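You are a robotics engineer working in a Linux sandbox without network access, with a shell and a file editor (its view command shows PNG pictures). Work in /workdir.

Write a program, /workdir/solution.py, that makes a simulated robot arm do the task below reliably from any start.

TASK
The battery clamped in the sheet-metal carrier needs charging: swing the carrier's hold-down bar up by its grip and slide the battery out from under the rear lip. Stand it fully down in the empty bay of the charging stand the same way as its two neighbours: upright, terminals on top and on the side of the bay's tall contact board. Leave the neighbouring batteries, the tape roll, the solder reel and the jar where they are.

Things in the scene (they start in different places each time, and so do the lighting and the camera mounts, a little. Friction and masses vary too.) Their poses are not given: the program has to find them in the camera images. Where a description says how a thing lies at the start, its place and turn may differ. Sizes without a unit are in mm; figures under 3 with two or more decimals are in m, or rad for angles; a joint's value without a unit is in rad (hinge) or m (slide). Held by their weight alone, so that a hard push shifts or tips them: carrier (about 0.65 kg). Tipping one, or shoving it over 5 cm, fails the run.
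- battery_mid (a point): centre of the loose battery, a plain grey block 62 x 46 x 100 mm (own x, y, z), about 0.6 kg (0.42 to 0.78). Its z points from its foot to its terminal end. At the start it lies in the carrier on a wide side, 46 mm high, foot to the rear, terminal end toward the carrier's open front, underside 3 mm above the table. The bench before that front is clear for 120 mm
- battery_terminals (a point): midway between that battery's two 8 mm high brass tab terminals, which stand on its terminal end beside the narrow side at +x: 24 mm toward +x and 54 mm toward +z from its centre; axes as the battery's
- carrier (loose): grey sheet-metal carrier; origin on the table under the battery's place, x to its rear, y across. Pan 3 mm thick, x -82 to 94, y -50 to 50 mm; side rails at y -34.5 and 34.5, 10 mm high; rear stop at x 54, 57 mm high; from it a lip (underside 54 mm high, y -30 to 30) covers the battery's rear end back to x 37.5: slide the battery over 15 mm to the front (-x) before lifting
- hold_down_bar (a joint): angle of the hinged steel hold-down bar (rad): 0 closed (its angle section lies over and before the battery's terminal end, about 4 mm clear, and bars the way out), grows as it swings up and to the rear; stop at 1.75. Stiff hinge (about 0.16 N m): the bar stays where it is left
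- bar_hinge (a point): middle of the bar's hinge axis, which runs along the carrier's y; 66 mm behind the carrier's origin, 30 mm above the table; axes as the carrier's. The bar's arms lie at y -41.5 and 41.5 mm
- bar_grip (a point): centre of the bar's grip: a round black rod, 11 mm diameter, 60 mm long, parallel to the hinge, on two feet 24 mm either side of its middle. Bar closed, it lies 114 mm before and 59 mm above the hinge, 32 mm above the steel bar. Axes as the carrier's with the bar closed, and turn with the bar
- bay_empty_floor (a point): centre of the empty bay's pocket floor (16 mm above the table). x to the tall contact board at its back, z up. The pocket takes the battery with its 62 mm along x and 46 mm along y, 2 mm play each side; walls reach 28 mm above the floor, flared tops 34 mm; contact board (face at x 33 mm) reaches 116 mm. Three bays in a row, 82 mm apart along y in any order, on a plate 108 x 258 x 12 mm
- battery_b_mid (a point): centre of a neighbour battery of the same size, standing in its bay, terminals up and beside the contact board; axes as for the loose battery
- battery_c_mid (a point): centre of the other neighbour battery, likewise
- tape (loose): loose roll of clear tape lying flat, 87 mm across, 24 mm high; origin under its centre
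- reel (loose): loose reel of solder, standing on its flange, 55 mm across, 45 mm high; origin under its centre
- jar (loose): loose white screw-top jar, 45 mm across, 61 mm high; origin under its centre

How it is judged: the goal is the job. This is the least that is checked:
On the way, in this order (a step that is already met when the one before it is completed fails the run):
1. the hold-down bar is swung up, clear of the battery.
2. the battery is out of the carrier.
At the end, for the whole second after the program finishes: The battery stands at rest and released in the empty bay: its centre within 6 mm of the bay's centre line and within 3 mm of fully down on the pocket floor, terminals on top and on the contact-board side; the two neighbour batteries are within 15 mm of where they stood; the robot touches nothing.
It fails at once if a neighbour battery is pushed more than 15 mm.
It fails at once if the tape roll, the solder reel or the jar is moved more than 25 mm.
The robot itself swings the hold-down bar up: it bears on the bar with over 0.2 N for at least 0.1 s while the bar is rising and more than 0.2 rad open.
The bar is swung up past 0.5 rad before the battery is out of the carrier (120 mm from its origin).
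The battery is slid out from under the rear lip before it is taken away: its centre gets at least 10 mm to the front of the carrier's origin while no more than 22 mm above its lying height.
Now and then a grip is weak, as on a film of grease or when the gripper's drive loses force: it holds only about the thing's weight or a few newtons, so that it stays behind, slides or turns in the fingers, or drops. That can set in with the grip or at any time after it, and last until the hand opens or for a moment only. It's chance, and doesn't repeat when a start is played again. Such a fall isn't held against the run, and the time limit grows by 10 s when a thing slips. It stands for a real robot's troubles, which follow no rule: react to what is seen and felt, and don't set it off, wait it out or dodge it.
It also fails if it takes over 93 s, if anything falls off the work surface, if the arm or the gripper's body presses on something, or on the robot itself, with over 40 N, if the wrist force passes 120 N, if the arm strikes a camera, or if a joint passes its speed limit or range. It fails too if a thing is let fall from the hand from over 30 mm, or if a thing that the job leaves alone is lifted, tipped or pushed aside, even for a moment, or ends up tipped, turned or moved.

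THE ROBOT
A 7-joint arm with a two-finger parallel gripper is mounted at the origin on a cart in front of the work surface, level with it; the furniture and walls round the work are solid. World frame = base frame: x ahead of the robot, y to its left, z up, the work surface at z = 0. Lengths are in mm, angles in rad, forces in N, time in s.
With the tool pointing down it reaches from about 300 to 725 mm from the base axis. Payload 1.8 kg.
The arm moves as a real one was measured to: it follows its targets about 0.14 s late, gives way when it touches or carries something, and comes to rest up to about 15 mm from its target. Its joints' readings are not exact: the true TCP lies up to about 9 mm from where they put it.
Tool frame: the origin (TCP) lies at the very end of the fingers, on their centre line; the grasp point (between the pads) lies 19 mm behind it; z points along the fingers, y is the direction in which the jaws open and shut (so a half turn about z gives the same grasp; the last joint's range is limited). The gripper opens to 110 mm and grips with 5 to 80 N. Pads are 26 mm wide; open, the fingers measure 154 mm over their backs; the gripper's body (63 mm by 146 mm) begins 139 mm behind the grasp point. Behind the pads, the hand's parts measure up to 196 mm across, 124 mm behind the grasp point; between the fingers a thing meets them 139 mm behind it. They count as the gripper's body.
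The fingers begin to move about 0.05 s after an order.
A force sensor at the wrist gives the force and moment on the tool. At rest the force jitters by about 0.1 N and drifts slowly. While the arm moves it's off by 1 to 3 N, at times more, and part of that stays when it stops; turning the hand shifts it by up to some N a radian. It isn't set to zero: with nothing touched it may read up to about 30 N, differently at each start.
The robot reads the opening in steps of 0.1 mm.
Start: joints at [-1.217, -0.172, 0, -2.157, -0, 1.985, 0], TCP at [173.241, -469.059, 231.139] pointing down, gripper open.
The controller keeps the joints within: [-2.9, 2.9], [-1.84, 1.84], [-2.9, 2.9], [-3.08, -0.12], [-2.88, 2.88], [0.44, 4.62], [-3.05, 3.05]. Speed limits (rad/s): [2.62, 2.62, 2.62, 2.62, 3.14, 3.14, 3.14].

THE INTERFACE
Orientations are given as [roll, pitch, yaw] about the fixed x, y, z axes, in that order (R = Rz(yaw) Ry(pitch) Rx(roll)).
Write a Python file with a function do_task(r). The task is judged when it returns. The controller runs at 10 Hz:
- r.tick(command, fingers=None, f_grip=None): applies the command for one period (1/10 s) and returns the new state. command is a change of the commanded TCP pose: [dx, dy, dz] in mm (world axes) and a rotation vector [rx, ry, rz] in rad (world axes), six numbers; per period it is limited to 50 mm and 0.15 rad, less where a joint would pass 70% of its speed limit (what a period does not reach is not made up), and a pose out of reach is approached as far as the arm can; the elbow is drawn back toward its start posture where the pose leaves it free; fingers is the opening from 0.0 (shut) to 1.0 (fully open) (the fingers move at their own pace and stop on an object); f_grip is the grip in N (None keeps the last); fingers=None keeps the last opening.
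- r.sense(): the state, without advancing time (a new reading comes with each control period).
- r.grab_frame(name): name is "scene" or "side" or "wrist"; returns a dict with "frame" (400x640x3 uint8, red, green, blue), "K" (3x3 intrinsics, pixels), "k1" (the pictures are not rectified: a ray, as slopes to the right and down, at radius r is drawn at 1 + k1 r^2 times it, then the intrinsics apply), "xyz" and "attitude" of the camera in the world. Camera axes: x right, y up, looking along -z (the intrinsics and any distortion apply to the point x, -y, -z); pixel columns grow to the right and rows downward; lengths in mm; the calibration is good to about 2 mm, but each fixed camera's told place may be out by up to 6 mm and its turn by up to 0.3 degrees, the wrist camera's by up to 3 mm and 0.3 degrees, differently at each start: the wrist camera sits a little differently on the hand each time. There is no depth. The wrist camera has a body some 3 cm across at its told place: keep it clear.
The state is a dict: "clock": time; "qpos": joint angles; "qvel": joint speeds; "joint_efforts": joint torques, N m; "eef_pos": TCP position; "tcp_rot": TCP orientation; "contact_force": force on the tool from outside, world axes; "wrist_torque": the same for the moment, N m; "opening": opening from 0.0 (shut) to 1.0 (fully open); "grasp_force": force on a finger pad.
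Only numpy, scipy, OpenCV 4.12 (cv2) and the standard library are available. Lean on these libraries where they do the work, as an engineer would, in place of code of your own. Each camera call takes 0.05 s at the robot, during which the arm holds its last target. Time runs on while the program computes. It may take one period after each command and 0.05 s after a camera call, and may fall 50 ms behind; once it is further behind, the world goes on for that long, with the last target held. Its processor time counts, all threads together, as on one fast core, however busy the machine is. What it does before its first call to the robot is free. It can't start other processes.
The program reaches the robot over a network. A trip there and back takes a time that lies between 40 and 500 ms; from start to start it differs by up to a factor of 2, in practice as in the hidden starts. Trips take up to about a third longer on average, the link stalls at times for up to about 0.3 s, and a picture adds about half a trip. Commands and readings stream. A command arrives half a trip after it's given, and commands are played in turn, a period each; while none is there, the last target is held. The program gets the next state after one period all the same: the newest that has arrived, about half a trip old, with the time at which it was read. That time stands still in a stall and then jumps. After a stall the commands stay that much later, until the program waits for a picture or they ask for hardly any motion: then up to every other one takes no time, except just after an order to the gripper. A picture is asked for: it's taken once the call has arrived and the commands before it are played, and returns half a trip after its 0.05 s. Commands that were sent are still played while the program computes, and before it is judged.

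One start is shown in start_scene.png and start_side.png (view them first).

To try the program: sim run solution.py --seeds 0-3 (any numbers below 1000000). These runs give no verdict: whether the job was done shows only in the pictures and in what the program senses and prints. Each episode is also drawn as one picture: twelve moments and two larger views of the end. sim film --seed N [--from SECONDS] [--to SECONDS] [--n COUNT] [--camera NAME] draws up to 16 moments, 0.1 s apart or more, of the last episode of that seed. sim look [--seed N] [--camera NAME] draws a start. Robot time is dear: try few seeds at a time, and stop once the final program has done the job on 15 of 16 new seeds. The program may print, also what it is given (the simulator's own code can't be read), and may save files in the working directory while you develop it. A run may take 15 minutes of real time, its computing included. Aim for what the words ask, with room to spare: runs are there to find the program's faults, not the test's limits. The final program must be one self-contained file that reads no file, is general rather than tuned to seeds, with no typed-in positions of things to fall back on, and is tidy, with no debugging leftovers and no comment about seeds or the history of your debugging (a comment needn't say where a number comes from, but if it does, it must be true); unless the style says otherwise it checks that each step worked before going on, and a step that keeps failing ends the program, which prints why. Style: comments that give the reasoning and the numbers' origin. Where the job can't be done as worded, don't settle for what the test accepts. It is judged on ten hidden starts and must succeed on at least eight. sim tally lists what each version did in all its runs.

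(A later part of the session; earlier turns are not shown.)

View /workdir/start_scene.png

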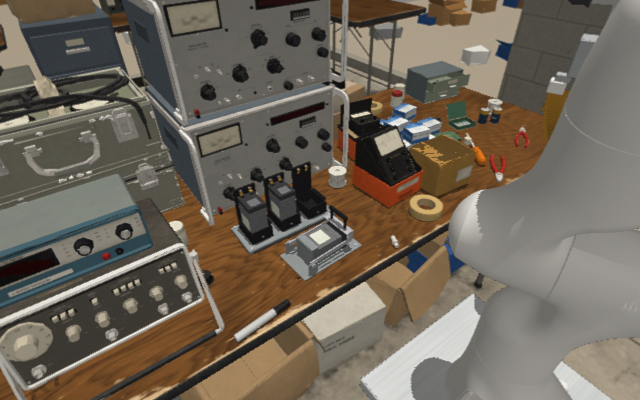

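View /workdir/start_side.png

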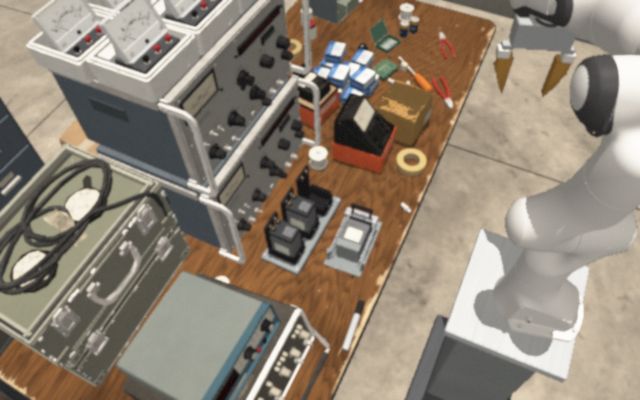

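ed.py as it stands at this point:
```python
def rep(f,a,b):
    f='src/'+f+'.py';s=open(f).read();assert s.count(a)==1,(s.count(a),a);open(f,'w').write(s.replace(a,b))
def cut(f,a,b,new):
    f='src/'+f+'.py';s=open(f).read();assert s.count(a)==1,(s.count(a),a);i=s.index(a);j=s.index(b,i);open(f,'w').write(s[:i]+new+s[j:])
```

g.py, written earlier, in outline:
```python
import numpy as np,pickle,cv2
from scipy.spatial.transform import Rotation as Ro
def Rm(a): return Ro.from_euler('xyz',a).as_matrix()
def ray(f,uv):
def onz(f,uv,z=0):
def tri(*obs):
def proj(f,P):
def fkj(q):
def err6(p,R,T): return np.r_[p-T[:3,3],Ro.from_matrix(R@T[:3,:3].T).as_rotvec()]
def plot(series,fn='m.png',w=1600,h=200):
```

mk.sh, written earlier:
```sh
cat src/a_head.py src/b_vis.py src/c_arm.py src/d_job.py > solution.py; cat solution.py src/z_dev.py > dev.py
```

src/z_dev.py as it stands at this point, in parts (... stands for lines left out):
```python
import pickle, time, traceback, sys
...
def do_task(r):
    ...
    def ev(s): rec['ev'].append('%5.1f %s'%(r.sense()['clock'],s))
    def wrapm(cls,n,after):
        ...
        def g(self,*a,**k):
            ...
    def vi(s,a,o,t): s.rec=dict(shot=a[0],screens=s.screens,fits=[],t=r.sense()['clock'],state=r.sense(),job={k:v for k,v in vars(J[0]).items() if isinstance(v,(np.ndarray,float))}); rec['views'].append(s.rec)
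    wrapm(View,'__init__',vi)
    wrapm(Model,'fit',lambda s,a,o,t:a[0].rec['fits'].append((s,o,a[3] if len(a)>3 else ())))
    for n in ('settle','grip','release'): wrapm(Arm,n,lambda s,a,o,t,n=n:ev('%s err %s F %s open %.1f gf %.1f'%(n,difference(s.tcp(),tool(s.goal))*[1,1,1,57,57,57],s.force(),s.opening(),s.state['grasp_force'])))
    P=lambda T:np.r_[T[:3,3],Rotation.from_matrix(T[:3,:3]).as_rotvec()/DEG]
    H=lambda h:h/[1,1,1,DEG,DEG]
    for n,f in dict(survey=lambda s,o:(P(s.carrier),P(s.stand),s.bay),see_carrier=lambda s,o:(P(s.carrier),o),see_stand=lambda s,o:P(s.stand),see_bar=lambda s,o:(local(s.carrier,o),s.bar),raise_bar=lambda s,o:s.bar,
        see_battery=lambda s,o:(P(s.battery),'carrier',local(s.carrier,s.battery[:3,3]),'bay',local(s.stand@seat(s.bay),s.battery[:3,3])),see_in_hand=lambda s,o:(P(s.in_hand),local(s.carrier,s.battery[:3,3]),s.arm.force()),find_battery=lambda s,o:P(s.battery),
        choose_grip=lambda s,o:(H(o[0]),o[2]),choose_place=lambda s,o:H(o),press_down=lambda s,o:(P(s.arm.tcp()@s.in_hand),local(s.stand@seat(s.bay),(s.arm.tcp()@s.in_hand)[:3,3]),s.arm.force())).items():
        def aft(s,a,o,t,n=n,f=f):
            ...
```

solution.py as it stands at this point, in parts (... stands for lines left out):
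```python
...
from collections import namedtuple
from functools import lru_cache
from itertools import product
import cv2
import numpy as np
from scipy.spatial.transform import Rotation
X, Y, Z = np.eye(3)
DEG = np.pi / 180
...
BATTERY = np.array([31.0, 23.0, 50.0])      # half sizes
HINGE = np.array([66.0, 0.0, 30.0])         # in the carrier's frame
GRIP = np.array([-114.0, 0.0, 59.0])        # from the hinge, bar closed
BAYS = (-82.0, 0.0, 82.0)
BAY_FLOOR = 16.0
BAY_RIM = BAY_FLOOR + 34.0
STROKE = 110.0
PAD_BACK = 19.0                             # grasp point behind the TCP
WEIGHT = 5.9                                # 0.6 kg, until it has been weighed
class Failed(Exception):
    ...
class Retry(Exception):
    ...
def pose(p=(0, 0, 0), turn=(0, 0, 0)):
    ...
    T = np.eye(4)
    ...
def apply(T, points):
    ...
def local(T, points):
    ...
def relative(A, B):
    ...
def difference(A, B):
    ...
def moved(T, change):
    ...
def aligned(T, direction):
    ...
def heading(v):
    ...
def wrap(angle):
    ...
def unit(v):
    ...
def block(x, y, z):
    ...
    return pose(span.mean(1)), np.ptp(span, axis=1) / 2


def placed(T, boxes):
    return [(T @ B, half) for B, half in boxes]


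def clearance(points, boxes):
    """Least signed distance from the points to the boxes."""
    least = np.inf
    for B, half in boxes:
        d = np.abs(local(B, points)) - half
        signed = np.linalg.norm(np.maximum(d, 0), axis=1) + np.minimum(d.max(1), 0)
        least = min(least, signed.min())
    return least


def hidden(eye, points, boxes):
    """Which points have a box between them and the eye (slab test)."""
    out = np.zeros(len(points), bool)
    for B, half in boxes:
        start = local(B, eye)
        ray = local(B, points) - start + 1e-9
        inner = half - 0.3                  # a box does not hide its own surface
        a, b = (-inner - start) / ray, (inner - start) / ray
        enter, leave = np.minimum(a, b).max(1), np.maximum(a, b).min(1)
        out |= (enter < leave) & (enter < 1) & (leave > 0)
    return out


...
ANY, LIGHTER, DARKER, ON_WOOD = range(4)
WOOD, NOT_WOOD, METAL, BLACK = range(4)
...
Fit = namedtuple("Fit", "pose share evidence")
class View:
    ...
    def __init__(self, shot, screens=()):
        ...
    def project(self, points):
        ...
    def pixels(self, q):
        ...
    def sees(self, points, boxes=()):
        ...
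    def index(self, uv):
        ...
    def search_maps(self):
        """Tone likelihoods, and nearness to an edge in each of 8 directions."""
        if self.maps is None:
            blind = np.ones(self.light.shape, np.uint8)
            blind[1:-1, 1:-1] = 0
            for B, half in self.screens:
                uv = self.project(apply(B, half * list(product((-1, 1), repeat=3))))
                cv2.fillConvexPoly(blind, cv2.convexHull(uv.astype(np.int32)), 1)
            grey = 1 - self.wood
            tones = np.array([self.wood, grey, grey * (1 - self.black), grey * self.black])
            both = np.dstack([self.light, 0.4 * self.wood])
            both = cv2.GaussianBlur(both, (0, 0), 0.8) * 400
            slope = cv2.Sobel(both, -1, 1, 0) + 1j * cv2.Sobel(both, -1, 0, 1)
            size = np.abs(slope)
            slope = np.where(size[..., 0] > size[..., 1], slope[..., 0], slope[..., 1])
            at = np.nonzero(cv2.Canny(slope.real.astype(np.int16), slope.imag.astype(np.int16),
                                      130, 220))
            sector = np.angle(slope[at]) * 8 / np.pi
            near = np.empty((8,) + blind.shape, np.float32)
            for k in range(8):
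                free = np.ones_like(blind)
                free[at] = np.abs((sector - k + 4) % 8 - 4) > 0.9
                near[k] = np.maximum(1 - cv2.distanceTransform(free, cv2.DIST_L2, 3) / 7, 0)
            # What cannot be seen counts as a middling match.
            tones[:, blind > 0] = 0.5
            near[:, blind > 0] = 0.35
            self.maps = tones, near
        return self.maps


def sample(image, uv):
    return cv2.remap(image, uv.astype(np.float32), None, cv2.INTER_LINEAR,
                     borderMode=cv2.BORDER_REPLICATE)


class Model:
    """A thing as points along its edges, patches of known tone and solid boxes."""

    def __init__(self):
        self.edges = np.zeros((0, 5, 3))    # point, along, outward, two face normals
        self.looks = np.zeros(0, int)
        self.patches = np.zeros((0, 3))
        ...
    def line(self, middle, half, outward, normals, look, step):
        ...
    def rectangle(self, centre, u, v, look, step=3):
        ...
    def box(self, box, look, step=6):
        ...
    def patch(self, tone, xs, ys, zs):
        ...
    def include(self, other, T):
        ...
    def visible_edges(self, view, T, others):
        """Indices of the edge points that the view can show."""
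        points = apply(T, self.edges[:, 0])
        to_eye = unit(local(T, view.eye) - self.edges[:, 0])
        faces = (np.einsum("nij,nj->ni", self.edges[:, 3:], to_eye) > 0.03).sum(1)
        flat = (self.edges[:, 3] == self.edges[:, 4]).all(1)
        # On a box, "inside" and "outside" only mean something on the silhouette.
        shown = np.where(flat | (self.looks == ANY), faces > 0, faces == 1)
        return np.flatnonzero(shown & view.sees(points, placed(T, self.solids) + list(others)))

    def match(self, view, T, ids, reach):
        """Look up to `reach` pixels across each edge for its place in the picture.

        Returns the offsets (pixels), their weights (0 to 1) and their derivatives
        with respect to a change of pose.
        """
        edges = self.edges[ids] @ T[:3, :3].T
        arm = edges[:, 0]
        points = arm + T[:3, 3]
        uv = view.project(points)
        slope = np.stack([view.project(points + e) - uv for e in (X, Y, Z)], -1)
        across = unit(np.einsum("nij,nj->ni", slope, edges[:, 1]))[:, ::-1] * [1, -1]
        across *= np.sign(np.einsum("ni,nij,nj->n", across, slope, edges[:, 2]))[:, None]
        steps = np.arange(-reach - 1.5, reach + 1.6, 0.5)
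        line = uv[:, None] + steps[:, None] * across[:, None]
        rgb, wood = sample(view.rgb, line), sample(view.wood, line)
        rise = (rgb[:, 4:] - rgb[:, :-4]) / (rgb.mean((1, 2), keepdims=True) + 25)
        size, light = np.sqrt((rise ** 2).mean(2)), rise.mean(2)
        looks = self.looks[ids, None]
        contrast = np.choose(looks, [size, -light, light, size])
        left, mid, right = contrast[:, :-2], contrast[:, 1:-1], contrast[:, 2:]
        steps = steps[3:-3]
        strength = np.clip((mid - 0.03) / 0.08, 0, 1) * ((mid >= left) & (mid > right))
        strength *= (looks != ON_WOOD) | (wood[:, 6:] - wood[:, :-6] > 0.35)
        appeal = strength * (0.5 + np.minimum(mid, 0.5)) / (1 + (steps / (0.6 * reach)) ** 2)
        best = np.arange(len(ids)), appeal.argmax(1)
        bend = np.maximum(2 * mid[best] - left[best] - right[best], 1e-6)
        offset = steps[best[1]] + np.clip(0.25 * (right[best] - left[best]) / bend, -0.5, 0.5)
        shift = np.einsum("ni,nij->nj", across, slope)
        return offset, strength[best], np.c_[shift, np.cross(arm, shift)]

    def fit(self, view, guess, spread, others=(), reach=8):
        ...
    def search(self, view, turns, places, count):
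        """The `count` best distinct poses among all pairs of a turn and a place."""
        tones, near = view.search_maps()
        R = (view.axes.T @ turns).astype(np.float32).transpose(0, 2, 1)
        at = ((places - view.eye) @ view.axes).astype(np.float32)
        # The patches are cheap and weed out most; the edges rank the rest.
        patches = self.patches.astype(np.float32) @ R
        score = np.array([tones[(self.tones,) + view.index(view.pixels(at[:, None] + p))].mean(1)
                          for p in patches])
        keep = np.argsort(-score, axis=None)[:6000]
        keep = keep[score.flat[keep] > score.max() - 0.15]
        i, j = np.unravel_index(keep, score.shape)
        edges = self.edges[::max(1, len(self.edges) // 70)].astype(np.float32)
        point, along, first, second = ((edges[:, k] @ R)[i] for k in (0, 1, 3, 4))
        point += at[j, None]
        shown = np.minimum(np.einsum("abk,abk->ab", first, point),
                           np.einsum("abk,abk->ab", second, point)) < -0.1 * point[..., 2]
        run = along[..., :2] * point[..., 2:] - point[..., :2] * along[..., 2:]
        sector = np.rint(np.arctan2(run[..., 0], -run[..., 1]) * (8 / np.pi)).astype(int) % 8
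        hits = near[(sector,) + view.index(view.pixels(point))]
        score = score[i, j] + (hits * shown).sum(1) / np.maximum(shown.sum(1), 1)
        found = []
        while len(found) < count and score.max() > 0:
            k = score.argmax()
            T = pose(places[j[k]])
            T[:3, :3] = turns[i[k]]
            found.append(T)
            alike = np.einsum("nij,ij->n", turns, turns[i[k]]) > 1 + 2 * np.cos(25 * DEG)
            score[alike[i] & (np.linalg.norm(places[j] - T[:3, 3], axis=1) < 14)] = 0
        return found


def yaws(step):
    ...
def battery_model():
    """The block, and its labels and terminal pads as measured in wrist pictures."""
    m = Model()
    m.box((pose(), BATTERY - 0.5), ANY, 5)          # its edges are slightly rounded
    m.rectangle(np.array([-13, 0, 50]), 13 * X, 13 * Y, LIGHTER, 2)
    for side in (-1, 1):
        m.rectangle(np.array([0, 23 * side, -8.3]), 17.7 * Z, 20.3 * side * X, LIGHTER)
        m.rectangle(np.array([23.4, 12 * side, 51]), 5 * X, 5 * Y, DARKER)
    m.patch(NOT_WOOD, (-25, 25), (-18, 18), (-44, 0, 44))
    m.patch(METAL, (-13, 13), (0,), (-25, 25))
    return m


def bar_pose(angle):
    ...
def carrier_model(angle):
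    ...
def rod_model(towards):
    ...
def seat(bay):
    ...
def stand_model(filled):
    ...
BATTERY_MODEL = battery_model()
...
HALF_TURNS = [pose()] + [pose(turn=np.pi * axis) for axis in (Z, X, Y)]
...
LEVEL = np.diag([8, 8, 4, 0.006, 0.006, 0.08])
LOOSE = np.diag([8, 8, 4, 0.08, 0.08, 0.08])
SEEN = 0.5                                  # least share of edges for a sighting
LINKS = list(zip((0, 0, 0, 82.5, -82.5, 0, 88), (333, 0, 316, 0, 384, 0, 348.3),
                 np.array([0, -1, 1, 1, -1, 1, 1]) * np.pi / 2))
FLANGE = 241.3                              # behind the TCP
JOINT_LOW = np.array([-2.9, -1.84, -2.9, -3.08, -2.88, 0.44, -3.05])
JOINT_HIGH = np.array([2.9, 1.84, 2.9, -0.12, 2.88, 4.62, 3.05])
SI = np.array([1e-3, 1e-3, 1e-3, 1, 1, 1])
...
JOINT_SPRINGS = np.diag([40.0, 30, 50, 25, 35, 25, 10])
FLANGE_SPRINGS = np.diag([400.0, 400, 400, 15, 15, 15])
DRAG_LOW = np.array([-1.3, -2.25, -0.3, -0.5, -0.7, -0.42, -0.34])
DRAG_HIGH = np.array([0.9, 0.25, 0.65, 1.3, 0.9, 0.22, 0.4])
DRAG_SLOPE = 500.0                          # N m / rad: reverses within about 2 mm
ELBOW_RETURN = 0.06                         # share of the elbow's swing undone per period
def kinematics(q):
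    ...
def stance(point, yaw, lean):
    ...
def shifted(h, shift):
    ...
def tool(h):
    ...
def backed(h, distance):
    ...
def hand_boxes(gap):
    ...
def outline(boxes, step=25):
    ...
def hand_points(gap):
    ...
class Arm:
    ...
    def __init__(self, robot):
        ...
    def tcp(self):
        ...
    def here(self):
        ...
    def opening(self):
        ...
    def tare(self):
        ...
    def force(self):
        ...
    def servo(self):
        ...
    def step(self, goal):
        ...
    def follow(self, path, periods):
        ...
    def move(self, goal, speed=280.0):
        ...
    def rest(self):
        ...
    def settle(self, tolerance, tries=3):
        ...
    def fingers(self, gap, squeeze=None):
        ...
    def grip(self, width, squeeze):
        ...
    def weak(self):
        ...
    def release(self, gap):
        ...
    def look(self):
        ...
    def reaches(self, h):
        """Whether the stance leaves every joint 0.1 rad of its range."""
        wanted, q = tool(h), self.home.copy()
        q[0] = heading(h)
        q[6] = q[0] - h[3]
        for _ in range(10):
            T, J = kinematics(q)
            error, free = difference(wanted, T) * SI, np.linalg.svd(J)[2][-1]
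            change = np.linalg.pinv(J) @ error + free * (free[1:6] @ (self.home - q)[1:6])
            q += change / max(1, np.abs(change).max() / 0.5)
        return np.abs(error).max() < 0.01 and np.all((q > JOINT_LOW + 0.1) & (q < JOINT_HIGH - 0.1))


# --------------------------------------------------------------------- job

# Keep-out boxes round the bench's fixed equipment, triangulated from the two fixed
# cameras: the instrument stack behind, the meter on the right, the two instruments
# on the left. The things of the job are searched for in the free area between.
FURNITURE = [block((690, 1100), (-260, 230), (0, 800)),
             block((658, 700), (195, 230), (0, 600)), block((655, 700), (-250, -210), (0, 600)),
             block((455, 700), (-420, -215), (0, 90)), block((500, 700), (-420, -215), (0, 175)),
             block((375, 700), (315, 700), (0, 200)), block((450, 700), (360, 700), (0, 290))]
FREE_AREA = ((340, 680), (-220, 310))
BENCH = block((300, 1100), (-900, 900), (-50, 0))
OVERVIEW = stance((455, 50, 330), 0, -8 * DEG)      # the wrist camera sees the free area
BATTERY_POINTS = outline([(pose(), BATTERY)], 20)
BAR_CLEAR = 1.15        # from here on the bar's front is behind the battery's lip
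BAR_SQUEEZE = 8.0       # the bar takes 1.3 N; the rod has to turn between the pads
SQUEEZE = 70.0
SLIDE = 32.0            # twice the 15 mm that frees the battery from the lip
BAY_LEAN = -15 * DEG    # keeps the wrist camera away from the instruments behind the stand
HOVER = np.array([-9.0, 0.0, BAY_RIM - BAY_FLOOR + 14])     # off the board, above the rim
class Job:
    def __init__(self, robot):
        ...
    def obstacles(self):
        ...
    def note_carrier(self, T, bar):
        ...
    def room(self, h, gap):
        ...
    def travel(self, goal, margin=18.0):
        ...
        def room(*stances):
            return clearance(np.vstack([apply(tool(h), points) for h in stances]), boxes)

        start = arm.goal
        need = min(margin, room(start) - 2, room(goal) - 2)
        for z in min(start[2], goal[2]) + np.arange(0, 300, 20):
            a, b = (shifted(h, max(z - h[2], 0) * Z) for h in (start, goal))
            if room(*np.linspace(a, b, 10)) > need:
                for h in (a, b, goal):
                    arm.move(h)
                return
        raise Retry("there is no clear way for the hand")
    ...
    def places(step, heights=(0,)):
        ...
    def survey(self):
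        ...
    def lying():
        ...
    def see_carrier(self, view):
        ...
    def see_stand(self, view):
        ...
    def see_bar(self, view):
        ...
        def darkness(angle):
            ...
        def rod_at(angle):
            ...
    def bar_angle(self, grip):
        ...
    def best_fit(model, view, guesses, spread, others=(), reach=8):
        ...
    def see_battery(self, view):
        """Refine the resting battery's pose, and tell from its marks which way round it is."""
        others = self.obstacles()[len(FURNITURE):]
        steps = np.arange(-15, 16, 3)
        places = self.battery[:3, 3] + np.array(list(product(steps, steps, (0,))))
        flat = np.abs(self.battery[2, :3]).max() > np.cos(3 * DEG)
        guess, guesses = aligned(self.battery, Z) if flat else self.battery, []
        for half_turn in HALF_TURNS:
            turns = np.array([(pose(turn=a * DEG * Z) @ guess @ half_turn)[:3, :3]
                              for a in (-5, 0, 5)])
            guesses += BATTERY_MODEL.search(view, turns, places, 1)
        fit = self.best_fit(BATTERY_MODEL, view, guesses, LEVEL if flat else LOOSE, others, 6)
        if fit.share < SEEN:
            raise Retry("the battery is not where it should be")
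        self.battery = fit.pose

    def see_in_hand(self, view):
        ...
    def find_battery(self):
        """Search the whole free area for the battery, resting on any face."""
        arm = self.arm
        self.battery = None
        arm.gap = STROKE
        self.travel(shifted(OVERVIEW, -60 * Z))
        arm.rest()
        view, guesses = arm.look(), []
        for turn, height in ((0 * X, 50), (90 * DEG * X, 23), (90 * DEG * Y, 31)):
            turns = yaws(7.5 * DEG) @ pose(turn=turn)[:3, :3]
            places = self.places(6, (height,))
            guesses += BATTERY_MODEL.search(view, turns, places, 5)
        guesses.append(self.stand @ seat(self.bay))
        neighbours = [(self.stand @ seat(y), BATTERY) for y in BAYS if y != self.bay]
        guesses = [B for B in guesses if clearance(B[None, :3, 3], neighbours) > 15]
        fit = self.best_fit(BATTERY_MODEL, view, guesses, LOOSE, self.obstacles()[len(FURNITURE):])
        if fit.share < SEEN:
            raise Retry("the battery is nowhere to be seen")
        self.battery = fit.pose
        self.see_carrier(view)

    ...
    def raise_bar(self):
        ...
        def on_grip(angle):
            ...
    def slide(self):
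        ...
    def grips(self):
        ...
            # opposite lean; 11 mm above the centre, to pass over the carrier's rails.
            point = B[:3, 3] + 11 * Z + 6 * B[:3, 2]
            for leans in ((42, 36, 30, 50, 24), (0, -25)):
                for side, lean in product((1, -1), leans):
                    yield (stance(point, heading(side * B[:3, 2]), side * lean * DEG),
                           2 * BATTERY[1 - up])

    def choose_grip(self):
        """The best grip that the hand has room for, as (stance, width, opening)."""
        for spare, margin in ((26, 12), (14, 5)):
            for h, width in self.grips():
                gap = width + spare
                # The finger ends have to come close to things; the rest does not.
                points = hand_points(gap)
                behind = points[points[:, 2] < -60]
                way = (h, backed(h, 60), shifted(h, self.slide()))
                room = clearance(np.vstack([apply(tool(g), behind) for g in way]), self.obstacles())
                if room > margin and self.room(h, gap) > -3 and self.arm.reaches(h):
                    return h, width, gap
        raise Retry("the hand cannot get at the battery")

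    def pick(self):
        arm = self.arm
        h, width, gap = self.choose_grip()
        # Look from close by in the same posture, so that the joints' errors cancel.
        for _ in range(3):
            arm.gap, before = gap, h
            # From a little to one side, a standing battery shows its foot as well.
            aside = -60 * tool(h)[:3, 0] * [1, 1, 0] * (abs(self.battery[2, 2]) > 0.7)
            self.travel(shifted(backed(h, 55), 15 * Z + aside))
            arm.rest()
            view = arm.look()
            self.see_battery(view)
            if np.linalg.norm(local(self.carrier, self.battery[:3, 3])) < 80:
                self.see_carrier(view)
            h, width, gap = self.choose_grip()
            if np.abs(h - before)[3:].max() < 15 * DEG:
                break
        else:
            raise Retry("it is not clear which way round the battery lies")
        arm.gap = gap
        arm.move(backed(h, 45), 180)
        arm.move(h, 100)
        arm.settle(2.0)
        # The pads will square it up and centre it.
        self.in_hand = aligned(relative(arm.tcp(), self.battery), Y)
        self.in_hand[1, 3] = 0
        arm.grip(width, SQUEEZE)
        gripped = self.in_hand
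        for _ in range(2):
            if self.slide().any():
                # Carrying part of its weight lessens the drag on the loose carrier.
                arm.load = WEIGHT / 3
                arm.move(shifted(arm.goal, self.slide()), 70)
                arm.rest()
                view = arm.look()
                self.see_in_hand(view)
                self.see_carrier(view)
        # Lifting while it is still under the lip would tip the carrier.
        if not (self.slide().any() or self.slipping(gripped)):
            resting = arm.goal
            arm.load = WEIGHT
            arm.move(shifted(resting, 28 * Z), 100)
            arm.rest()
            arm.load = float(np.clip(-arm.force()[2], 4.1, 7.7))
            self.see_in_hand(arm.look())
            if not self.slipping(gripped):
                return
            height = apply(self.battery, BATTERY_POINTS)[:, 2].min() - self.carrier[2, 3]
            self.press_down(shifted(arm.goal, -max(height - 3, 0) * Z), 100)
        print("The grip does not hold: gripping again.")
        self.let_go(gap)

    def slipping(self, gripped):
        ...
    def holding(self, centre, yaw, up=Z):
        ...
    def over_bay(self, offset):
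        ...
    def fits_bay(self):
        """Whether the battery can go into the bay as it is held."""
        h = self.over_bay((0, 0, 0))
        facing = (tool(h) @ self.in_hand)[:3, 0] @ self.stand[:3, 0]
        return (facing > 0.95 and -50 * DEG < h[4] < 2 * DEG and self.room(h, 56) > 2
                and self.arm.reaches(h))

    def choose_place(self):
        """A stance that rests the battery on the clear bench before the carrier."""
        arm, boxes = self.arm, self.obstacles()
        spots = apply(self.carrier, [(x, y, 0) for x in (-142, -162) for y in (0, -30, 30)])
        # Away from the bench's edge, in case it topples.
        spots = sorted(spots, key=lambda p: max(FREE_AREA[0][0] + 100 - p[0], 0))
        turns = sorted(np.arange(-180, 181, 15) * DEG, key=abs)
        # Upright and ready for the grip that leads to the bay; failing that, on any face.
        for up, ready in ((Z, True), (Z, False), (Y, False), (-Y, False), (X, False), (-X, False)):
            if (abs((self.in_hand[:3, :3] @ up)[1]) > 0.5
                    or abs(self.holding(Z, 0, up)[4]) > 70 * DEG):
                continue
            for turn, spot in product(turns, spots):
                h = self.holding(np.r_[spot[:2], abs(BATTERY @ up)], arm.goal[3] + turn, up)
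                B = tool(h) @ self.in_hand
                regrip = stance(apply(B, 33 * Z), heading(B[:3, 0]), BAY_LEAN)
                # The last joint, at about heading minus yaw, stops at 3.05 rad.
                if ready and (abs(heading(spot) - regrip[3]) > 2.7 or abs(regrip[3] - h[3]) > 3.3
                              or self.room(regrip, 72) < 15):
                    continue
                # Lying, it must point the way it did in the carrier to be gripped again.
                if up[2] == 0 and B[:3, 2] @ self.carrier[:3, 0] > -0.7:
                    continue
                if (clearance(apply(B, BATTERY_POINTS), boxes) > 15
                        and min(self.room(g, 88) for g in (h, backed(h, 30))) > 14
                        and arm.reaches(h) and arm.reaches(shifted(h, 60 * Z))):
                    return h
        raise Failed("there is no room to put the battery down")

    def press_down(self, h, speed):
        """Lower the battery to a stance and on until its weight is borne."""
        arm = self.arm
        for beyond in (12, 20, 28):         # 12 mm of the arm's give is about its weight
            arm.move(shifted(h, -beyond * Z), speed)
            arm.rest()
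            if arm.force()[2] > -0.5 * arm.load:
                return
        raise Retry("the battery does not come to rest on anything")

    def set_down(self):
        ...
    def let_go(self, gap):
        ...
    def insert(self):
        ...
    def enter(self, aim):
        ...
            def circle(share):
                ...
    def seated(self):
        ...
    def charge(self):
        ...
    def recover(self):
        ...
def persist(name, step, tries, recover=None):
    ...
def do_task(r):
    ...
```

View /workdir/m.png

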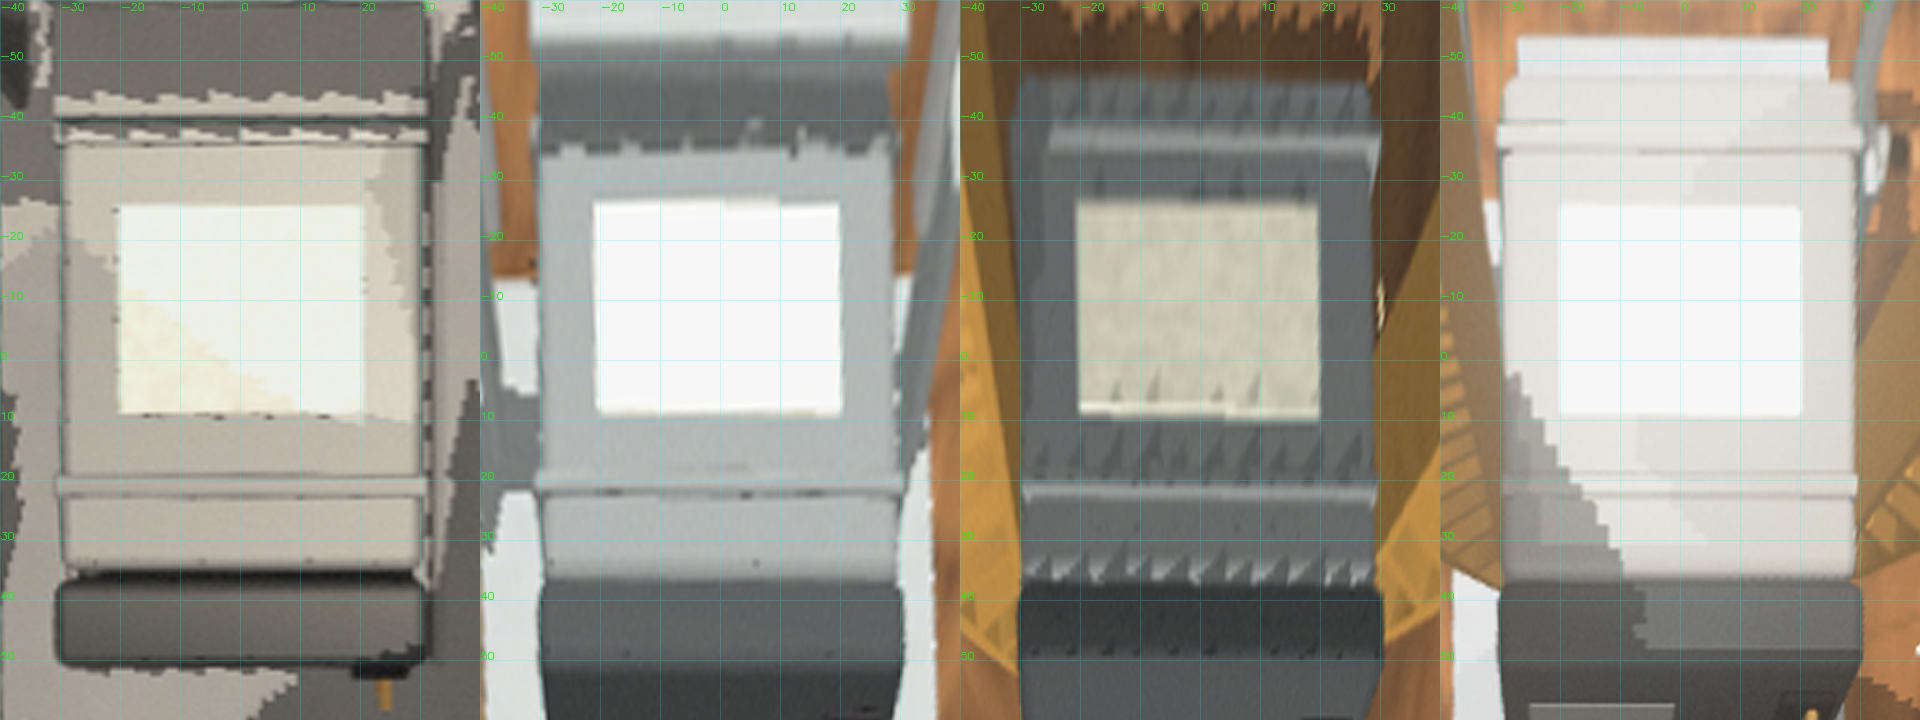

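```bash
cd /workdir; python3 - <<'E'
from ed import *
rep('b_vis','''    m.patch(METAL, (-13, 13), (0,), (-25, 25))
''','')
rep('b_vis','''5 * X, 5 * Y, DARKER)
''','''5 * X, 5 * Y, DARKER)
        for face, along in ((side * X, Y), (side * Y, X)):
            m.line(face * BATTERY + 36.3 * Z, along * BATTERY, -Z, (face, face), DARKER, 2.5)
''')
rep('b_vis','and its labels and terminal pads as measured in wrist pictures','and its labels, terminal pads and dark cap as measured in pictures')
rep('b_vis','and nearness to an edge in each of 8 directions."""','''and nearness to an edge by the direction of its slope.

        Of the latter, 16 maps are for a signed slope and 8 for a slope either way.
        """''')
rep('b_vis','130, 220','60, 100')
cut('b_vis','            near = np.empty','            # What cannot','''            near = np.empty((24,) + blind.shape, np.float32)
            for k in range(16):
                free = np.ones_like(blind)
                free[at] = np.abs((sector - k + 8) % 16 - 8) > 0.9
                near[k] = np.maximum(1 - cv2.distanceTransform(free, cv2.DIST_L2, 3) / 7, 0)
            near[16:] = np.maximum(near[:8], near[8:16])
''')
rep('b_vis','near[:, blind > 0] = 0.35','np.copyto(near, 0.4, where=blind > 0)')
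rep('b_vis','tones[:, blind > 0] = 0.5','np.copyto(tones, 0.7, where=blind > 0)')
cut('b_vis','        keep = np.argsort(-score','        found = []','''        i, j = np.nonzero(score > score.max() - 0.2)
        score = tone = score[i, j]
        for most, points in ((25000, 50), (1500, 300)):
            keep = np.argsort(-score)[:most]
            i, j, tone = i[keep], j[keep], tone[keep]
            stride = max(1, len(self.edges) // points)
            edges, looks = self.edges[::stride].astype(np.float32), self.looks[::stride]
            score = tone.copy()
            for turn in np.unique(i):
                these = i == turn
                score[these] += edge_score(view, edges @ R[turn], looks, at[j[these]])
''')
rep('b_vis','        tones, near = view.search_maps()','        tones, _ = view.search_maps()')
rep('b_vis','class Model:','''def edge_score(view, edges, looks, places):
    """How well edge points, shifted to each place (all in camera axes), lie on edges."""
    _, near = view.search_maps()
    facing = np.einsum("pk,nfk->fpn", unit(places), edges[:, 3:])
    facing += np.einsum("nk,nfk->fn", edges[:, 0], edges[:, 3:])[:, None] / places[:, 2:]
    p, n = np.nonzero(facing.min(0) < -0.15)
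    point = places[p] + edges[n, 0]
    along, outward = (edges[n, k, :2] * point[:, 2:] - point[:, :2] * edges[n, k, 2:]
                      for k in (1, 2))
    sector = np.rint(np.arctan2(along[:, 0], -along[:, 1]) * (8 / np.pi)).astype(int)
    points_out = along[:, 0] * outward[:, 1] > along[:, 1] * outward[:, 0]
    signed = np.isin(looks, (LIGHTER, DARKER))[n]
    sector = np.where(signed, (sector + 8 * (points_out == (looks[n] == LIGHTER))) % 16,
                      16 + sector % 8)
    # A slope of either sign is more often met by chance.
    hits = near[(sector,) + view.index(view.pixels(point))] - np.where(signed, 0.35, 0.5)
    return 4 * np.bincount(p, hits, len(places)) / len(edges)


class Model:''')
rep('b_vis','''        faces = (np.einsum("nij,nj->ni", self.edges[:, 3:], to_eye) > 0.03).sum(1)
        flat = (self.edges[:, 3] == self.edges[:, 4]).all(1)
''','''        flat = (self.edges[:, 3] == self.edges[:, 4]).all(1)
        grazing = np.where(flat, 0.15, 0.02)[:, None]
        faces = (np.einsum("nij,nj->ni", self.edges[:, 3:], to_eye) > grazing).sum(1)
''')
rep('b_vis','(mid - 0.03) / 0.08','(mid - 0.025) / 0.06')
rep('d_job','''        for turn, height in ((0 * X, 50), (90 * DEG * X, 23), (90 * DEG * Y, 31)):
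            turns = yaws(7.5 * DEG) @ pose(turn=turn)[:3, :3]
            places = self.places(6, (height,))
            guesses += BATTERY_MODEL.search(view, turns, places, 5)
        guesses.append(self.stand @ seat(self.bay))
        neighbours = [(self.stand @ seat(y), BATTERY) for y in BAYS if y != self.bay]
        guesses = [B for B in guesses if clearance(B[None, :3, 3], neighbours) > 15]
''','''        neighbours = [(self.stand @ seat(y), BATTERY) for y in BAYS if y != self.bay]
        for axis, height in ((0 * X, 52), (X, 25), (Y, 33), (-Y, 33)):
            turns = yaws(7.5 * DEG) @ pose(turn=90 * DEG * axis)[:3, :3]
            places = self.places(6, (height,))
            places = places[distances(places, neighbours + FURNITURE) > 18]
            guesses += BATTERY_MODEL.search(view, turns, places, 4)
        guesses += [self.stand @ seat(self.bay), self.carrier @ self.lying()]
''')
cut('a_head','def clearance','def hidden','''def distances(points, boxes):
    """Signed distance from each point to the nearest box."""
    least = np.full(len(points), np.inf)
    for B, half in boxes:
        d = (np.abs(local(B, points)) - half).T.copy()
        signed = np.linalg.norm(np.maximum(d, 0), axis=0) + np.minimum(d.max(0), 0)
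        least = np.minimum(least, signed)
    return least


def clearance(points, boxes):
    return distances(points, boxes).min()


''')
rep('d_job','''            guesses += BATTERY_MODEL.search(view, turns, places, 1)
''','''            guesses += BATTERY_MODEL.search(view, turns, places, 1)
        guesses.append(guess)
''')
# planner
rep('d_job','''             block((455, 700), (-420, -215), (0, 90)), block((500, 700), (-420, -215), (0, 175)),''','''             block((340, 700), (-420, -218), (0, 68)), block((480, 700), (-420, -222), (0, 120)),
             block((520, 700), (-420, -218), (0, 175)),''')
rep('d_job','''the meter on the right, the two instruments
# on the left.''','''the sloping meter and the strip before it on
# the right, the two instruments on the left.
#''')
cut('d_job','    def choose_grip','    def pick','''    def choose_grip(self):
        """The best grip that there is room for and that leads on: (stance, width, opening)."""
        second_best = None
        for (spare, margin), (h, width) in product(((26, 10), (14, 4)), self.grips()):
            gap = width + spare
            # The finger ends have to come close to things; the rest does not.
            points = hand_points(gap)
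            behind = points[points[:, 2] < -60]
            way = (h, backed(h, 45), shifted(h, self.slide()))
            room = clearance(np.vstack([apply(tool(g), behind) for g in way]), self.obstacles())
            if room > margin and self.room(h, gap) > -3 and self.arm.reaches(h):
                self.in_hand = aligned(relative(tool(h), self.battery), Y)
                if self.fits_bay() or self.place(h[3], Z, ready=True) is not None:
                    return h, width, gap
                second_best = second_best or (h, width, gap)
        if second_best is None:
            raise Retry("the hand cannot get at the battery")
        return second_best

''')
cut('d_job','    def choose_place','    def press_down','''    def place(self, yaw, up, ready=False):
        """A stance near `yaw` that rests the battery on the clear bench before the carrier.

        `ready` asks that it can then be given the grip that leads to the bay.
        """
        if abs(self.in_hand[1, :3] @ up) > 0.5 or abs(self.holding(Z, 0, up)[4]) > 70 * DEG:
            return None
        boxes = self.obstacles()
        spots = apply(self.carrier, [(x, y, 0) for x in (-140, -160, -126) for y in (0, -32, 32)])
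        # Away from the bench's edge, in case it topples.
        spots = sorted(spots, key=lambda p: max(FREE_AREA[0][0] + 100 - p[0], 0))
        for turn, spot in product(sorted(np.arange(-270, 271, 15) * DEG, key=abs), spots):
            # The last joint, at about heading minus yaw, stops at 3.05 rad.
            if abs(heading(spot) - yaw - turn) > 3.0:
                continue
            h = self.holding(np.r_[spot[:2], abs(BATTERY @ up)], yaw + turn, up)
            B = tool(h) @ self.in_hand
            regrip = stance(apply(B, 33 * Z), heading(B[:3, 0]), BAY_LEAN)
            if ready and (abs(heading(spot) - regrip[3]) > 2.7 or abs(regrip[3] - h[3]) > 3.3
                          or self.room(regrip, 72) < 15):
                continue
            # Lying, it must point the way it did in the carrier to be gripped again.
            if up[2] == 0 and B[:3, 2] @ self.carrier[:3, 0] > -0.7:
                continue
            if (clearance(apply(B, BATTERY_POINTS), boxes) > 12
                    and min(self.room(g, 88) for g in (h, backed(h, 30))) > 14
                    and self.arm.reaches(h) and self.arm.reaches(shifted(h, 70 * Z))):
                return h
        return None

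    def choose_place(self):
        """Upright and ready if possible; failing that, on any face but the terminals."""
        for way in ((Z, True), (Z,), (Y,), (-Y,), (X,), (-X,)):
            h = self.place(self.arm.goal[3], *way)
            if h is not None:
                return h
        raise Failed("there is no room to put the battery down")

''')
rep('d_job','''            aside = -60 * tool(h)[:3, 0] * [1, 1, 0] * (abs(self.battery[2, 2]) > 0.7)
            self.travel(shifted(backed(h, 55), 15 * Z + aside))''','''            side = tool(h)[:3, 0] * [1, 1, 0] * (abs(self.battery[2, 2]) > 0.7)
            self.travel(shifted(backed(h, 45), 25 * Z - 65 * side * np.sign(side[0])))''')
rep('d_job','''            if room(*np.linspace(a, b, 10)) > need:
                for h in (a, b, goal):
                    arm.move(h)
                return
''','''            # Straight across, or with the hand upright half way to sweep less room.
            for way in ([a, b], [a, np.r_[(a + b)[:4] / 2, 0], b]):
                if all(room(*np.linspace(p, q, 10)) > need for p, q in zip(way, way[1:])):
                    for h in way + [goal]:
                        arm.move(h)
                    return
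''')
rep('z_dev',"choose_grip=lambda","travel=lambda s,o:H(s.arm.goal),enter=lambda s,o:(o,s.arm.here()[:3]-s.arm.goal[:3],s.arm.force()),choose_grip=lambda")
E
sh mk.sh
cat > mock.py <<'E'
import solution as S,time,sys,collections
from solution import *
from g import Q0
np.set_printoptions(precision=0,suppress=True)
class A(Arm):
    def __init__(s): s.home=Q0;s.goal=OVERVIEW.copy();s.gap=110;s.held=None;s.load=0;s.t=0;s.path=[]
    def tcp(s): return tool(s.goal)
    def here(s): return s.goal
    def opening(s): return s.held or s.gap
    def follow(s,p,n): s.goal=p(1.);s.t+=n/10+.4;s.path+=[p(u) for u in(.33,.66,1)]
    def rest(s): s.t+=.5
    def settle(s,*a): s.t+=.8
    def force(s): return np.array([0,0,-6.])
    def weak(s): return False
    def grip(s,w,q): s.held=w;s.gap=0;s.t+=.4
    def release(s,g): s.held=None;s.gap=g;s.t+=.5
    def look(s): s.t+=.2
class J(Job):
    def __init__(s): s.arm=A();s.n=0
    def see_battery(s,v):pass
    see_carrier=see_stand=see_battery
    def see_in_hand(s,v): s.battery=s.arm.tcp()@s.in_hand
    def press_down(s,h,v): s.arm.move(h,v);s.n+=1
def one(k):
    g=np.random.default_rng(k);j=J()
    j.bay=g.choice(BAYS);j.stand=pose([g.uniform(600,620),g.uniform(10,105),0],g.uniform(-6,6)*DEG*Z);j.stand_model=stand_model([y for y in BAYS if y!=j.bay])
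    j.note_carrier(pose([g.uniform(435,468),g.uniform(-25,150),0],g.uniform(70,110)*DEG*Z),0)
    on=lambda a:stance(apply(j.carrier@bar_pose(a),GRIP),wrap(2*heading(j.carrier[:3,1]))/2,0)
    e=next((a for a in (1.6,1.5,1.4) if j.room(on(a),20)>20),1.3);j.note_carrier(j.carrier,e);j.arm.goal=shifted(on(e),45*Z)
    mode=sys.argv[1]
    j.battery=j.carrier@j.lying()@HALF_TURNS[mode=='other']
    while mode in('wide','narrow','up'):
        ax,h={'wide':(X,23),'narrow':(Y,31),'up':(0*X,50)}[mode]
        j.battery=pose(apply(j.carrier,[g.uniform(-190,-110),g.uniform(-60,60),h]),g.uniform(0,6.3)*Z)@pose(turn=ax*g.choice([-1,1])*90*DEG);j.arm.goal=OVERVIEW.copy()
        if clearance(apply(j.battery,BATTERY_POINTS),j.obstacles())>0: break
    t=time.process_time();d=(j.carrier[:2,3],round(heading(j.carrier[:,0])/DEG),j.stand[:2,3],e,j.battery[:3,3],round(heading(j.battery[:,2])/DEG))
    try: j.charge();r='ok'
    except (Retry,Failed) as x: r=str(x)
    t=time.process_time()-t
    return r,j.n,round(j.arm.t),round(t,1),sum(not j.arm.reaches(h) for h in j.arm.path),k,d
if __name__=='__main__':
    from multiprocessing import Pool
    R=Pool(4).map(one,range(int(sys.argv[2])))
    print(sys.argv[1],collections.Counter(r[:2] for r in R),'time',np.percentile([r[2] for r in R],[50,90,100]),'cpu max',max(r[3] for r in R),'unreach',sum(r[4]>0 for r in R))
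    for r in [r for r in R if r[0]!='ok' or r[1]>2 or r[4]][:12]: print('  ',r)
E
cat > vt.py <<'E'
import glob,pickle,time,sys
from solution import *
np.set_printoptions(precision=1,suppress=True);cv2.setNumThreads(1)
def run(fn):
    R=pickle.load(open(fn,'rb'));out=[];g=np.random.default_rng(0)
    for i,v in enumerate(R['views']):
        if i<2 or 'stand' not in v['job'] or v['job']['bar']<1: continue
        j=Job.__new__(Job);vars(j).update(v['job']);j.note_carrier(j.carrier,j.bar);j.stand_model=stand_model([y for y in BAYS if y!=j.bay])
        a=j.arm=Arm.__new__(Arm);a.state=v['state'];V=View(v['shot'],v['screens']);a.rest=lambda:0;a.look=lambda:V;j.travel=lambda h:0
        ref=[f[1] for f in v['fits'] if len(f[0]['solids'])==1];last=[]
        def bf(*a): last.append(Job.best_fit(*a));return last[-1]
        j.best_fit=bf
        if not ref: continue
        truth=ref[0][0] if ref[0][1]>.68 else j.carrier@j.lying()
        for test in (['hand'] if v['state']['grasp_force']>5 else ['see','find']):
            t=time.process_time()
            try:
                if test=='hand': j.in_hand=moved(relative(a.tcp(),truth),np.array([g.uniform(-30,30),0,g.uniform(-30,30),0,g.uniform(-.8,.8),0]));j.see_in_hand(V)
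                elif test=='see': j.battery=moved(truth,np.r_[g.uniform(-9,9,2),g.uniform(-5,5),0,0,g.uniform(-.05,.05)]);j.see_battery(V)
                else: j.find_battery()
                e=difference(j.battery,truth);r=(np.linalg.norm(e[:3]),np.linalg.norm(e[3:])/DEG)
            except Retry as x: r=(99,99)
            out.append((fn,i,test,np.array(r),np.array(last[-1][1:] if last else (0,0))*[100,1],round(time.process_time()-t,2)))
    return out
from multiprocessing import Pool
O=sum(Pool(4).map(run,sorted(glob.glob('data/r_*'))),[])
for t in('hand','see','find'):
    o=[x for x in O if x[2]==t];print(t,len(o),'share',np.percentile([x[4][0] for x in o],[0,10,50]),'cpu',np.max([x[5] for x in o]))
    for x in o:
        if x[3][0]>4 or x[3][1]>4: print('  ',x)
E
export OMP_NUM_THREADS=1 OPENBLAS_NUM_THREADS=1; python3 vt.py; for m in start other; do python3 mock.py $m 200; done;  for m in up wide narrow; do python3 mock.py $m 60; done
```

```text
hand 45 share [69.7 77.4 88.3] cpu 0.4
   ('data/r_21708.pkl', 3, 'hand', array([31.7,  0. ]), array([ 87.2, 109.5]), 0.38)
   ('data/r_21708.pkl', 4, 'hand', array([44. ,  0.4]), array([ 85.9, 106.5]), 0.38)
   ('data/r_21708.pkl', 7, 'hand', array([9.5, 9.6]), array([86.5, 52.1]), 0.21)
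   ('data/r_23669.pkl', 11, 'hand', array([6.2, 7. ]), array([75.3, 56.1]), 0.33)
   ('data/r_23772.pkl', 3, 'hand', array([30.4,  0.9]), array([76.3, 84.6]), 0.38)
   ('data/r_23772.pkl', 4, 'hand', array([44.5,  0.4]), array([75.6, 82.8]), 0.38)
   ('data/r_54352.pkl', 10, 'hand', array([6.6, 6.8]), array([80. , 63.6]), 0.3)
see 38 share [70.4 78.3 89.3] cpu 0.22
   ('data/r_1065.pkl', 3, 'see', array([5.2, 0.5]), array([79.7, 47.6]), 0.17)
   ('data/r_1065.pkl', 6, 'see', array([4.8, 1.6]), array([83.3, 50.6]), 0.16)
find 38 share [56.6 81.6 88.8] cpu 1.6
   ('data/r_10254.pkl', 2, 'find', array([  0.5, 179.9]), array([56.6, 37.9]), 1.49)
   ('data/r_1065.pkl', 3, 'find', array([  2.7, 177.6]), array([80.1, 60.6]), 0.93)
   ('data/r_1065.pkl', 5, 'find', array([  4.4, 179.9]), array([82.1, 58.1]), 1.15)
   ('data/r_1065.pkl', 10, 'find', array([  5.2, 178.7]), array([84.3, 64.3]), 1.15)
   ('data/r_23669.pkl', 3, 'find', array([  4.9, 179.6]), array([95.7, 84.1]), 1.2)
start Counter({('ok', 2): 168, ('there is no room to put the battery down', 0): 21, ('regripping does not get the battery into the bay', 6): 9, ('ok', 3): 2}) time [33. 35. 60.] cpu max 5.8 unreach 30
   ('regripping does not get the battery into the bay', 6, 59, 0.2, 0, 2, (array([455., 102.]), 78, array([606.,  87.]), 1.6, array([455., 102.,  26.]), -102))
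   ('regripping does not get the battery into the bay', 6, 59, 0.2, 0, 4, (array([455.,  41.]), 102, array([610., 103.]), 1.6, array([455.,  41.,  26.]), -78))
   ('regripping does not get the battery into the bay', 6, 59, 0.2, 0, 7, (array([445., 128.]), 70, array([618.,  84.]), 1.5, array([445., 128.,  26.]), -110))
   ('there is no room to put the battery down', 0, 9, 3.8, 0, 10, (array([452.,  -1.]), 98, array([604.,  89.]), 1.6, array([452.,  -1.,  26.]), -82))
   ('regripping does not get the battery into the bay', 6, 59, 0.2, 0, 13, (array([438., 141.]), 95, array([617.,  87.]), 1.4, array([438., 141.,  26.]), -85))
   ('there is no room to put the battery down', 0, 9, 3.8, 0, 15, (array([454.,   1.]), 99, array([616.,  43.]), 1.6, array([454.,   1.,  26.]), -81))
   ('there is no room to put the battery down', 0, 9, 2.1, 0, 16, (array([456., -21.]), 105, array([609.,  19.]), 1.6, array([456., -21.,  26.]), -75))
   ('ok', 2, 33, 0.4, 1, 22, (array([450., 148.]), 104, array([604.,  18.]), 1.3, array([450., 148.,  26.]), -76))
   ('ok', 2, 33, 0.4, 1, 24, (array([454.,  75.]), 105, array([608.,  65.]), 1.6, array([454.,  75.,  26.]), -75))
   ('ok', 2, 34, 4.1, 1, 25, (array([435.,   9.]), 110, array([600.,  31.]), 1.6, array([435.,   9.,  26.]), -70))
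   ('ok', 2, 33, 0.5, 1, 28, (array([437.,  33.]), 105, array([618.,  83.]), 1.6, array([437.,  33.,  26.]), -75))
   ('ok', 2, 32, 0.3, 3, 32, (array([458., 145.]), 109, array([611.,  46.]), 1.4, array([458., 145.,  26.]), -71))
other Counter({('ok', 2): 174, ('there is no room to put the battery down', 0): 15, ('regripping does not get the battery into the bay', 6): 8, ('ok', 3): 2, ('there is no room to put the battery down', 1): 1}) time [32. 33. 60.] cpu max 4.5 unreach 124
   ('ok', 2, 31, 0.1, 1, 1, (array([445.,  49.]), 103, array([619.,  24.]), 1.6, array([445.,  49.,  26.]), -77))
   ('regripping does not get the battery into the bay', 6, 59, 0.2, 3, 2, (array([455., 102.]), 78, array([606.,  87.]), 1.6, array([455., 102.,  26.]), -102))
   ('ok', 2, 32, 0.1, 1, 3, (array([438.,  51.]), 89, array([605.,  86.]), 1.6, array([438.,  51.,  26.]), -91))
   ('regripping does not get the battery into the bay', 6, 59, 0.2, 0, 4, (array([455.,  41.]), 102, array([610., 103.]), 1.6, array([455.,  41.,  26.]), -78))
   ('ok', 2, 32, 0.1, 1, 5, (array([437.,  42.]), 86, array([616.,  59.]), 1.6, array([437.,  42.,  26.]), -94))
   ('ok', 2, 32, 0.3, 2, 6, (array([468.,  86.]), 97, array([607.,  45.]), 1.6, array([468.,  86.,  26.]), -83))
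   ('regripping does not get the battery into the bay', 6, 59, 0.2, 1, 7, (array([445., 128.]), 70, array([618.,  84.]), 1.5, array([445., 128.,  26.]), -110))
   ('ok', 2, 32, 0.1, 1, 8, (array([464.,  43.]), 88, array([620.,  40.]), 1.6, array([464.,  43.,  26.]), -92))
   ('ok', 2, 31, 0.1, 1, 9, (array([459., 135.]), 104, array([606.,  67.]), 1.4, array([459., 135.,  26.]), -76))
   ('ok', 2, 31, 0.1, 1, 11, (array([440., 137.]), 73, array([610.,  67.]), 1.4, array([440., 137.,  26.]), -107))
   ('regripping does not get the battery into the bay', 6, 59, 0.2, 1, 13, (array([438., 141.]), 95, array([617.,  87.]), 1.4, array([438., 141.,  26.]), -85))
   ('ok', 2, 31, 0.1, 1, 14, (array([456.,  71.]), 100, array([607.,  77.]), 1.6, array([456.,  71.,  26.]), -80))
up Counter({('ok', 1): 46, ('ok', 2): 9, ('regripping does not get the battery into the bay', 6): 5}) time [18. 30. 54.] cpu max 0.2 unreach 5
   ('regripping does not get the battery into the bay', 6, 53, 0.2, 0, 2, (array([455., 102.]), 78, array([606.,  87.]), 1.6, array([441., -85.,  50.]), 0))
   ('regripping does not get the battery into the bay', 6, 54, 0.2, 0, 4, (array([455.,  41.]), 102, array([610., 103.]), 1.6, array([ 448., -141.,   50.]), 0))
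   ('regripping does not get the battery into the bay', 6, 54, 0.2, 0, 7, (array([445., 128.]), 70, array([618.,  84.]), 1.5, array([369.,  23.,  50.]), 0))
   ('regripping does not get the battery into the bay', 6, 53, 0.2, 3, 13, (array([438., 141.]), 95, array([617.,  87.]), 1.4, array([404., -52.,  50.]), 0))
   ('ok', 1, 17, 0.1, 1, 17, (array([442.,  43.]), 87, array([603.,  63.]), 1.6, array([407., -97.,  50.]), 0))
   ('ok', 1, 16, 0.0, 1, 27, (array([466., 113.]), 70, array([606.,  22.]), 1.6, array([431., -59.,  50.]), 0))
   ('regripping does not get the battery into the bay', 6, 54, 0.2, 0, 33, (array([454.,  38.]), 100, array([611.,  96.]), 1.6, array([ 516., -100.,   50.]), 0))
   ('ok', 1, 17, 0.0, 2, 35, (array([438., -25.]), 88, array([609.,  99.]), 1.6, array([ 397., -141.,   50.]), 0))
   ('ok', 1, 16, 0.0, 2, 54, (array([438.,  55.]), 97, array([610.,  18.]), 1.6, array([ 408., -130.,   50.]), 0))
wide Counter({('ok', 2): 30, ('regripping does not get the battery into the bay', 6): 12, ('there is no room to put the battery down', 0): 9, ('ok', 3): 6, ('the hand cannot get at the battery', 0): 3}) time [30. 51. 59.] cpu max 2.9 unreach 24
   ('regripping does not get the battery into the bay', 6, 56, 0.3, 1, 2, (array([455., 102.]), 78, array([606.,  87.]), 1.6, array([441., -85.,  23.]), -33))
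   ('ok', 2, 30, 0.4, 7, 3, (array([438.,  51.]), 89, array([605.,  86.]), 1.6, array([ 407., -126.,   23.]), 131))
   ('regripping does not get the battery into the bay', 6, 57, 0.2, 0, 4, (array([455.,  41.]), 102, array([610., 103.]), 1.6, array([ 448., -141.,   23.]), 106))
   ('regripping does not get the battery into the bay', 6, 51, 0.5, 0, 5, (array([437.,  42.]), 86, array([616.,  59.]), 1.6, array([ 479., -147.,   23.]), -89))
   ('ok', 2, 29, 0.2, 1, 6, (array([468.,  86.]), 97, array([607.,  45.]), 1.6, array([466., -79.,  23.]), -46))
   ('regripping does not get the battery into the bay', 6, 56, 0.6, 0, 7, (array([445., 128.]), 70, array([618.,  84.]), 1.5, array([414., -37.,  23.]), 2))
   ('regripping does not get the battery into the bay', 6, 51, 0.5, 0, 8, (array([464.,  43.]), 88, array([620.,  40.]), 1.6, array([ 504., -119.,   23.]), -97))
   ('ok', 2, 29, 0.5, 5, 9, (array([459., 135.]), 104, array([606.,  67.]), 1.4, array([515.,  12.,  23.]), 177))
   ('regripping does not get the battery into the bay', 6, 51, 0.5, 0, 10, (array([452.,  -1.]), 98, array([604.,  89.]), 1.6, array([ 477., -122.,   23.]), -105))
   ('regripping does not get the battery into the bay', 6, 51, 0.5, 0, 12, (array([447.,  15.]), 97, array([619.,  28.]), 1.6, array([ 471., -140.,   23.]), -101))
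   ('regripping does not get the battery into the bay', 6, 57, 0.2, 0, 13, (array([438., 141.]), 95, array([617.,  87.]), 1.4, array([404., -52.,  23.]), -95))
   ('regripping does not get the battery into the bay', 6, 51, 0.5, 0, 14, (array([456.,  71.]), 100, array([607.,  77.]), 1.6, array([484., -85.,  23.]), -7))
narrow Counter({('ok', 2): 34, ('regripping does not get the battery into the bay', 6): 10, ('ok', 3): 8, ('the hand cannot get at the battery', 0): 4, ('there is no room to put the battery down', 0): 4}) time [31. 51. 60.] cpu max 3.2 unreach 30
   ('ok', 3, 37, 0.2, 0, 0, (array([462., 135.]), 94, array([605.,  14.]), 1.4, array([466.,   3.,  31.]), -22))
   ('regripping does not get the battery into the bay', 6, 51, 0.5, 0, 1, (array([445.,  49.]), 103, array([619.,  24.]), 1.6, array([ 475., -105.,   31.]), 10))
   ('regripping does not get the battery into the bay', 6, 57, 0.2, 1, 2, (array([455., 102.]), 78, array([606.,  87.]), 1.6, array([441., -85.,  31.]), 57))
   ('ok', 2, 32, 0.2, 1, 3, (array([438.,  51.]), 89, array([605.,  86.]), 1.6, array([ 407., -126.,   31.]), -139))
   ('regripping does not get the battery into the bay', 6, 57, 0.3, 5, 4, (array([455.,  41.]), 102, array([610., 103.]), 1.6, array([ 448., -141.,   31.]), -164))
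   ('ok', 3, 43, 0.2, 4, 5, (array([437.,  42.]), 86, array([616.,  59.]), 1.6, array([ 479., -147.,   31.]), 1))
   ('regripping does not get the battery into the bay', 6, 60, 0.4, 0, 7, (array([445., 128.]), 70, array([618.,  84.]), 1.5, array([369.,  23.,  31.]), 169))
   ('ok', 3, 41, 0.2, 1, 8, (array([464.,  43.]), 88, array([620.,  40.]), 1.6, array([ 504., -119.,   31.]), -7))
   ('ok', 3, 38, 0.7, 0, 9, (array([459., 135.]), 104, array([606.,  67.]), 1.4, array([515.,  12.,  31.]), -93))
   ('regripping does not get the battery into the bay', 6, 51, 0.6, 0, 10, (array([452.,  -1.]), 98, array([604.,  89.]), 1.6, array([ 477., -122.,   31.]), -15))
   ('ok', 2, 31, 0.1, 1, 11, (array([440., 137.]), 73, array([610.,  67.]), 1.4, array([335., -18.,  31.]), 44))
   ('regripping does not get the battery into the bay', 6, 51, 3.2, 0, 12, (array([447.,  15.]), 97, array([619.,  28.]), 1.6, array([ 471., -140.,   31.]), -11))
```

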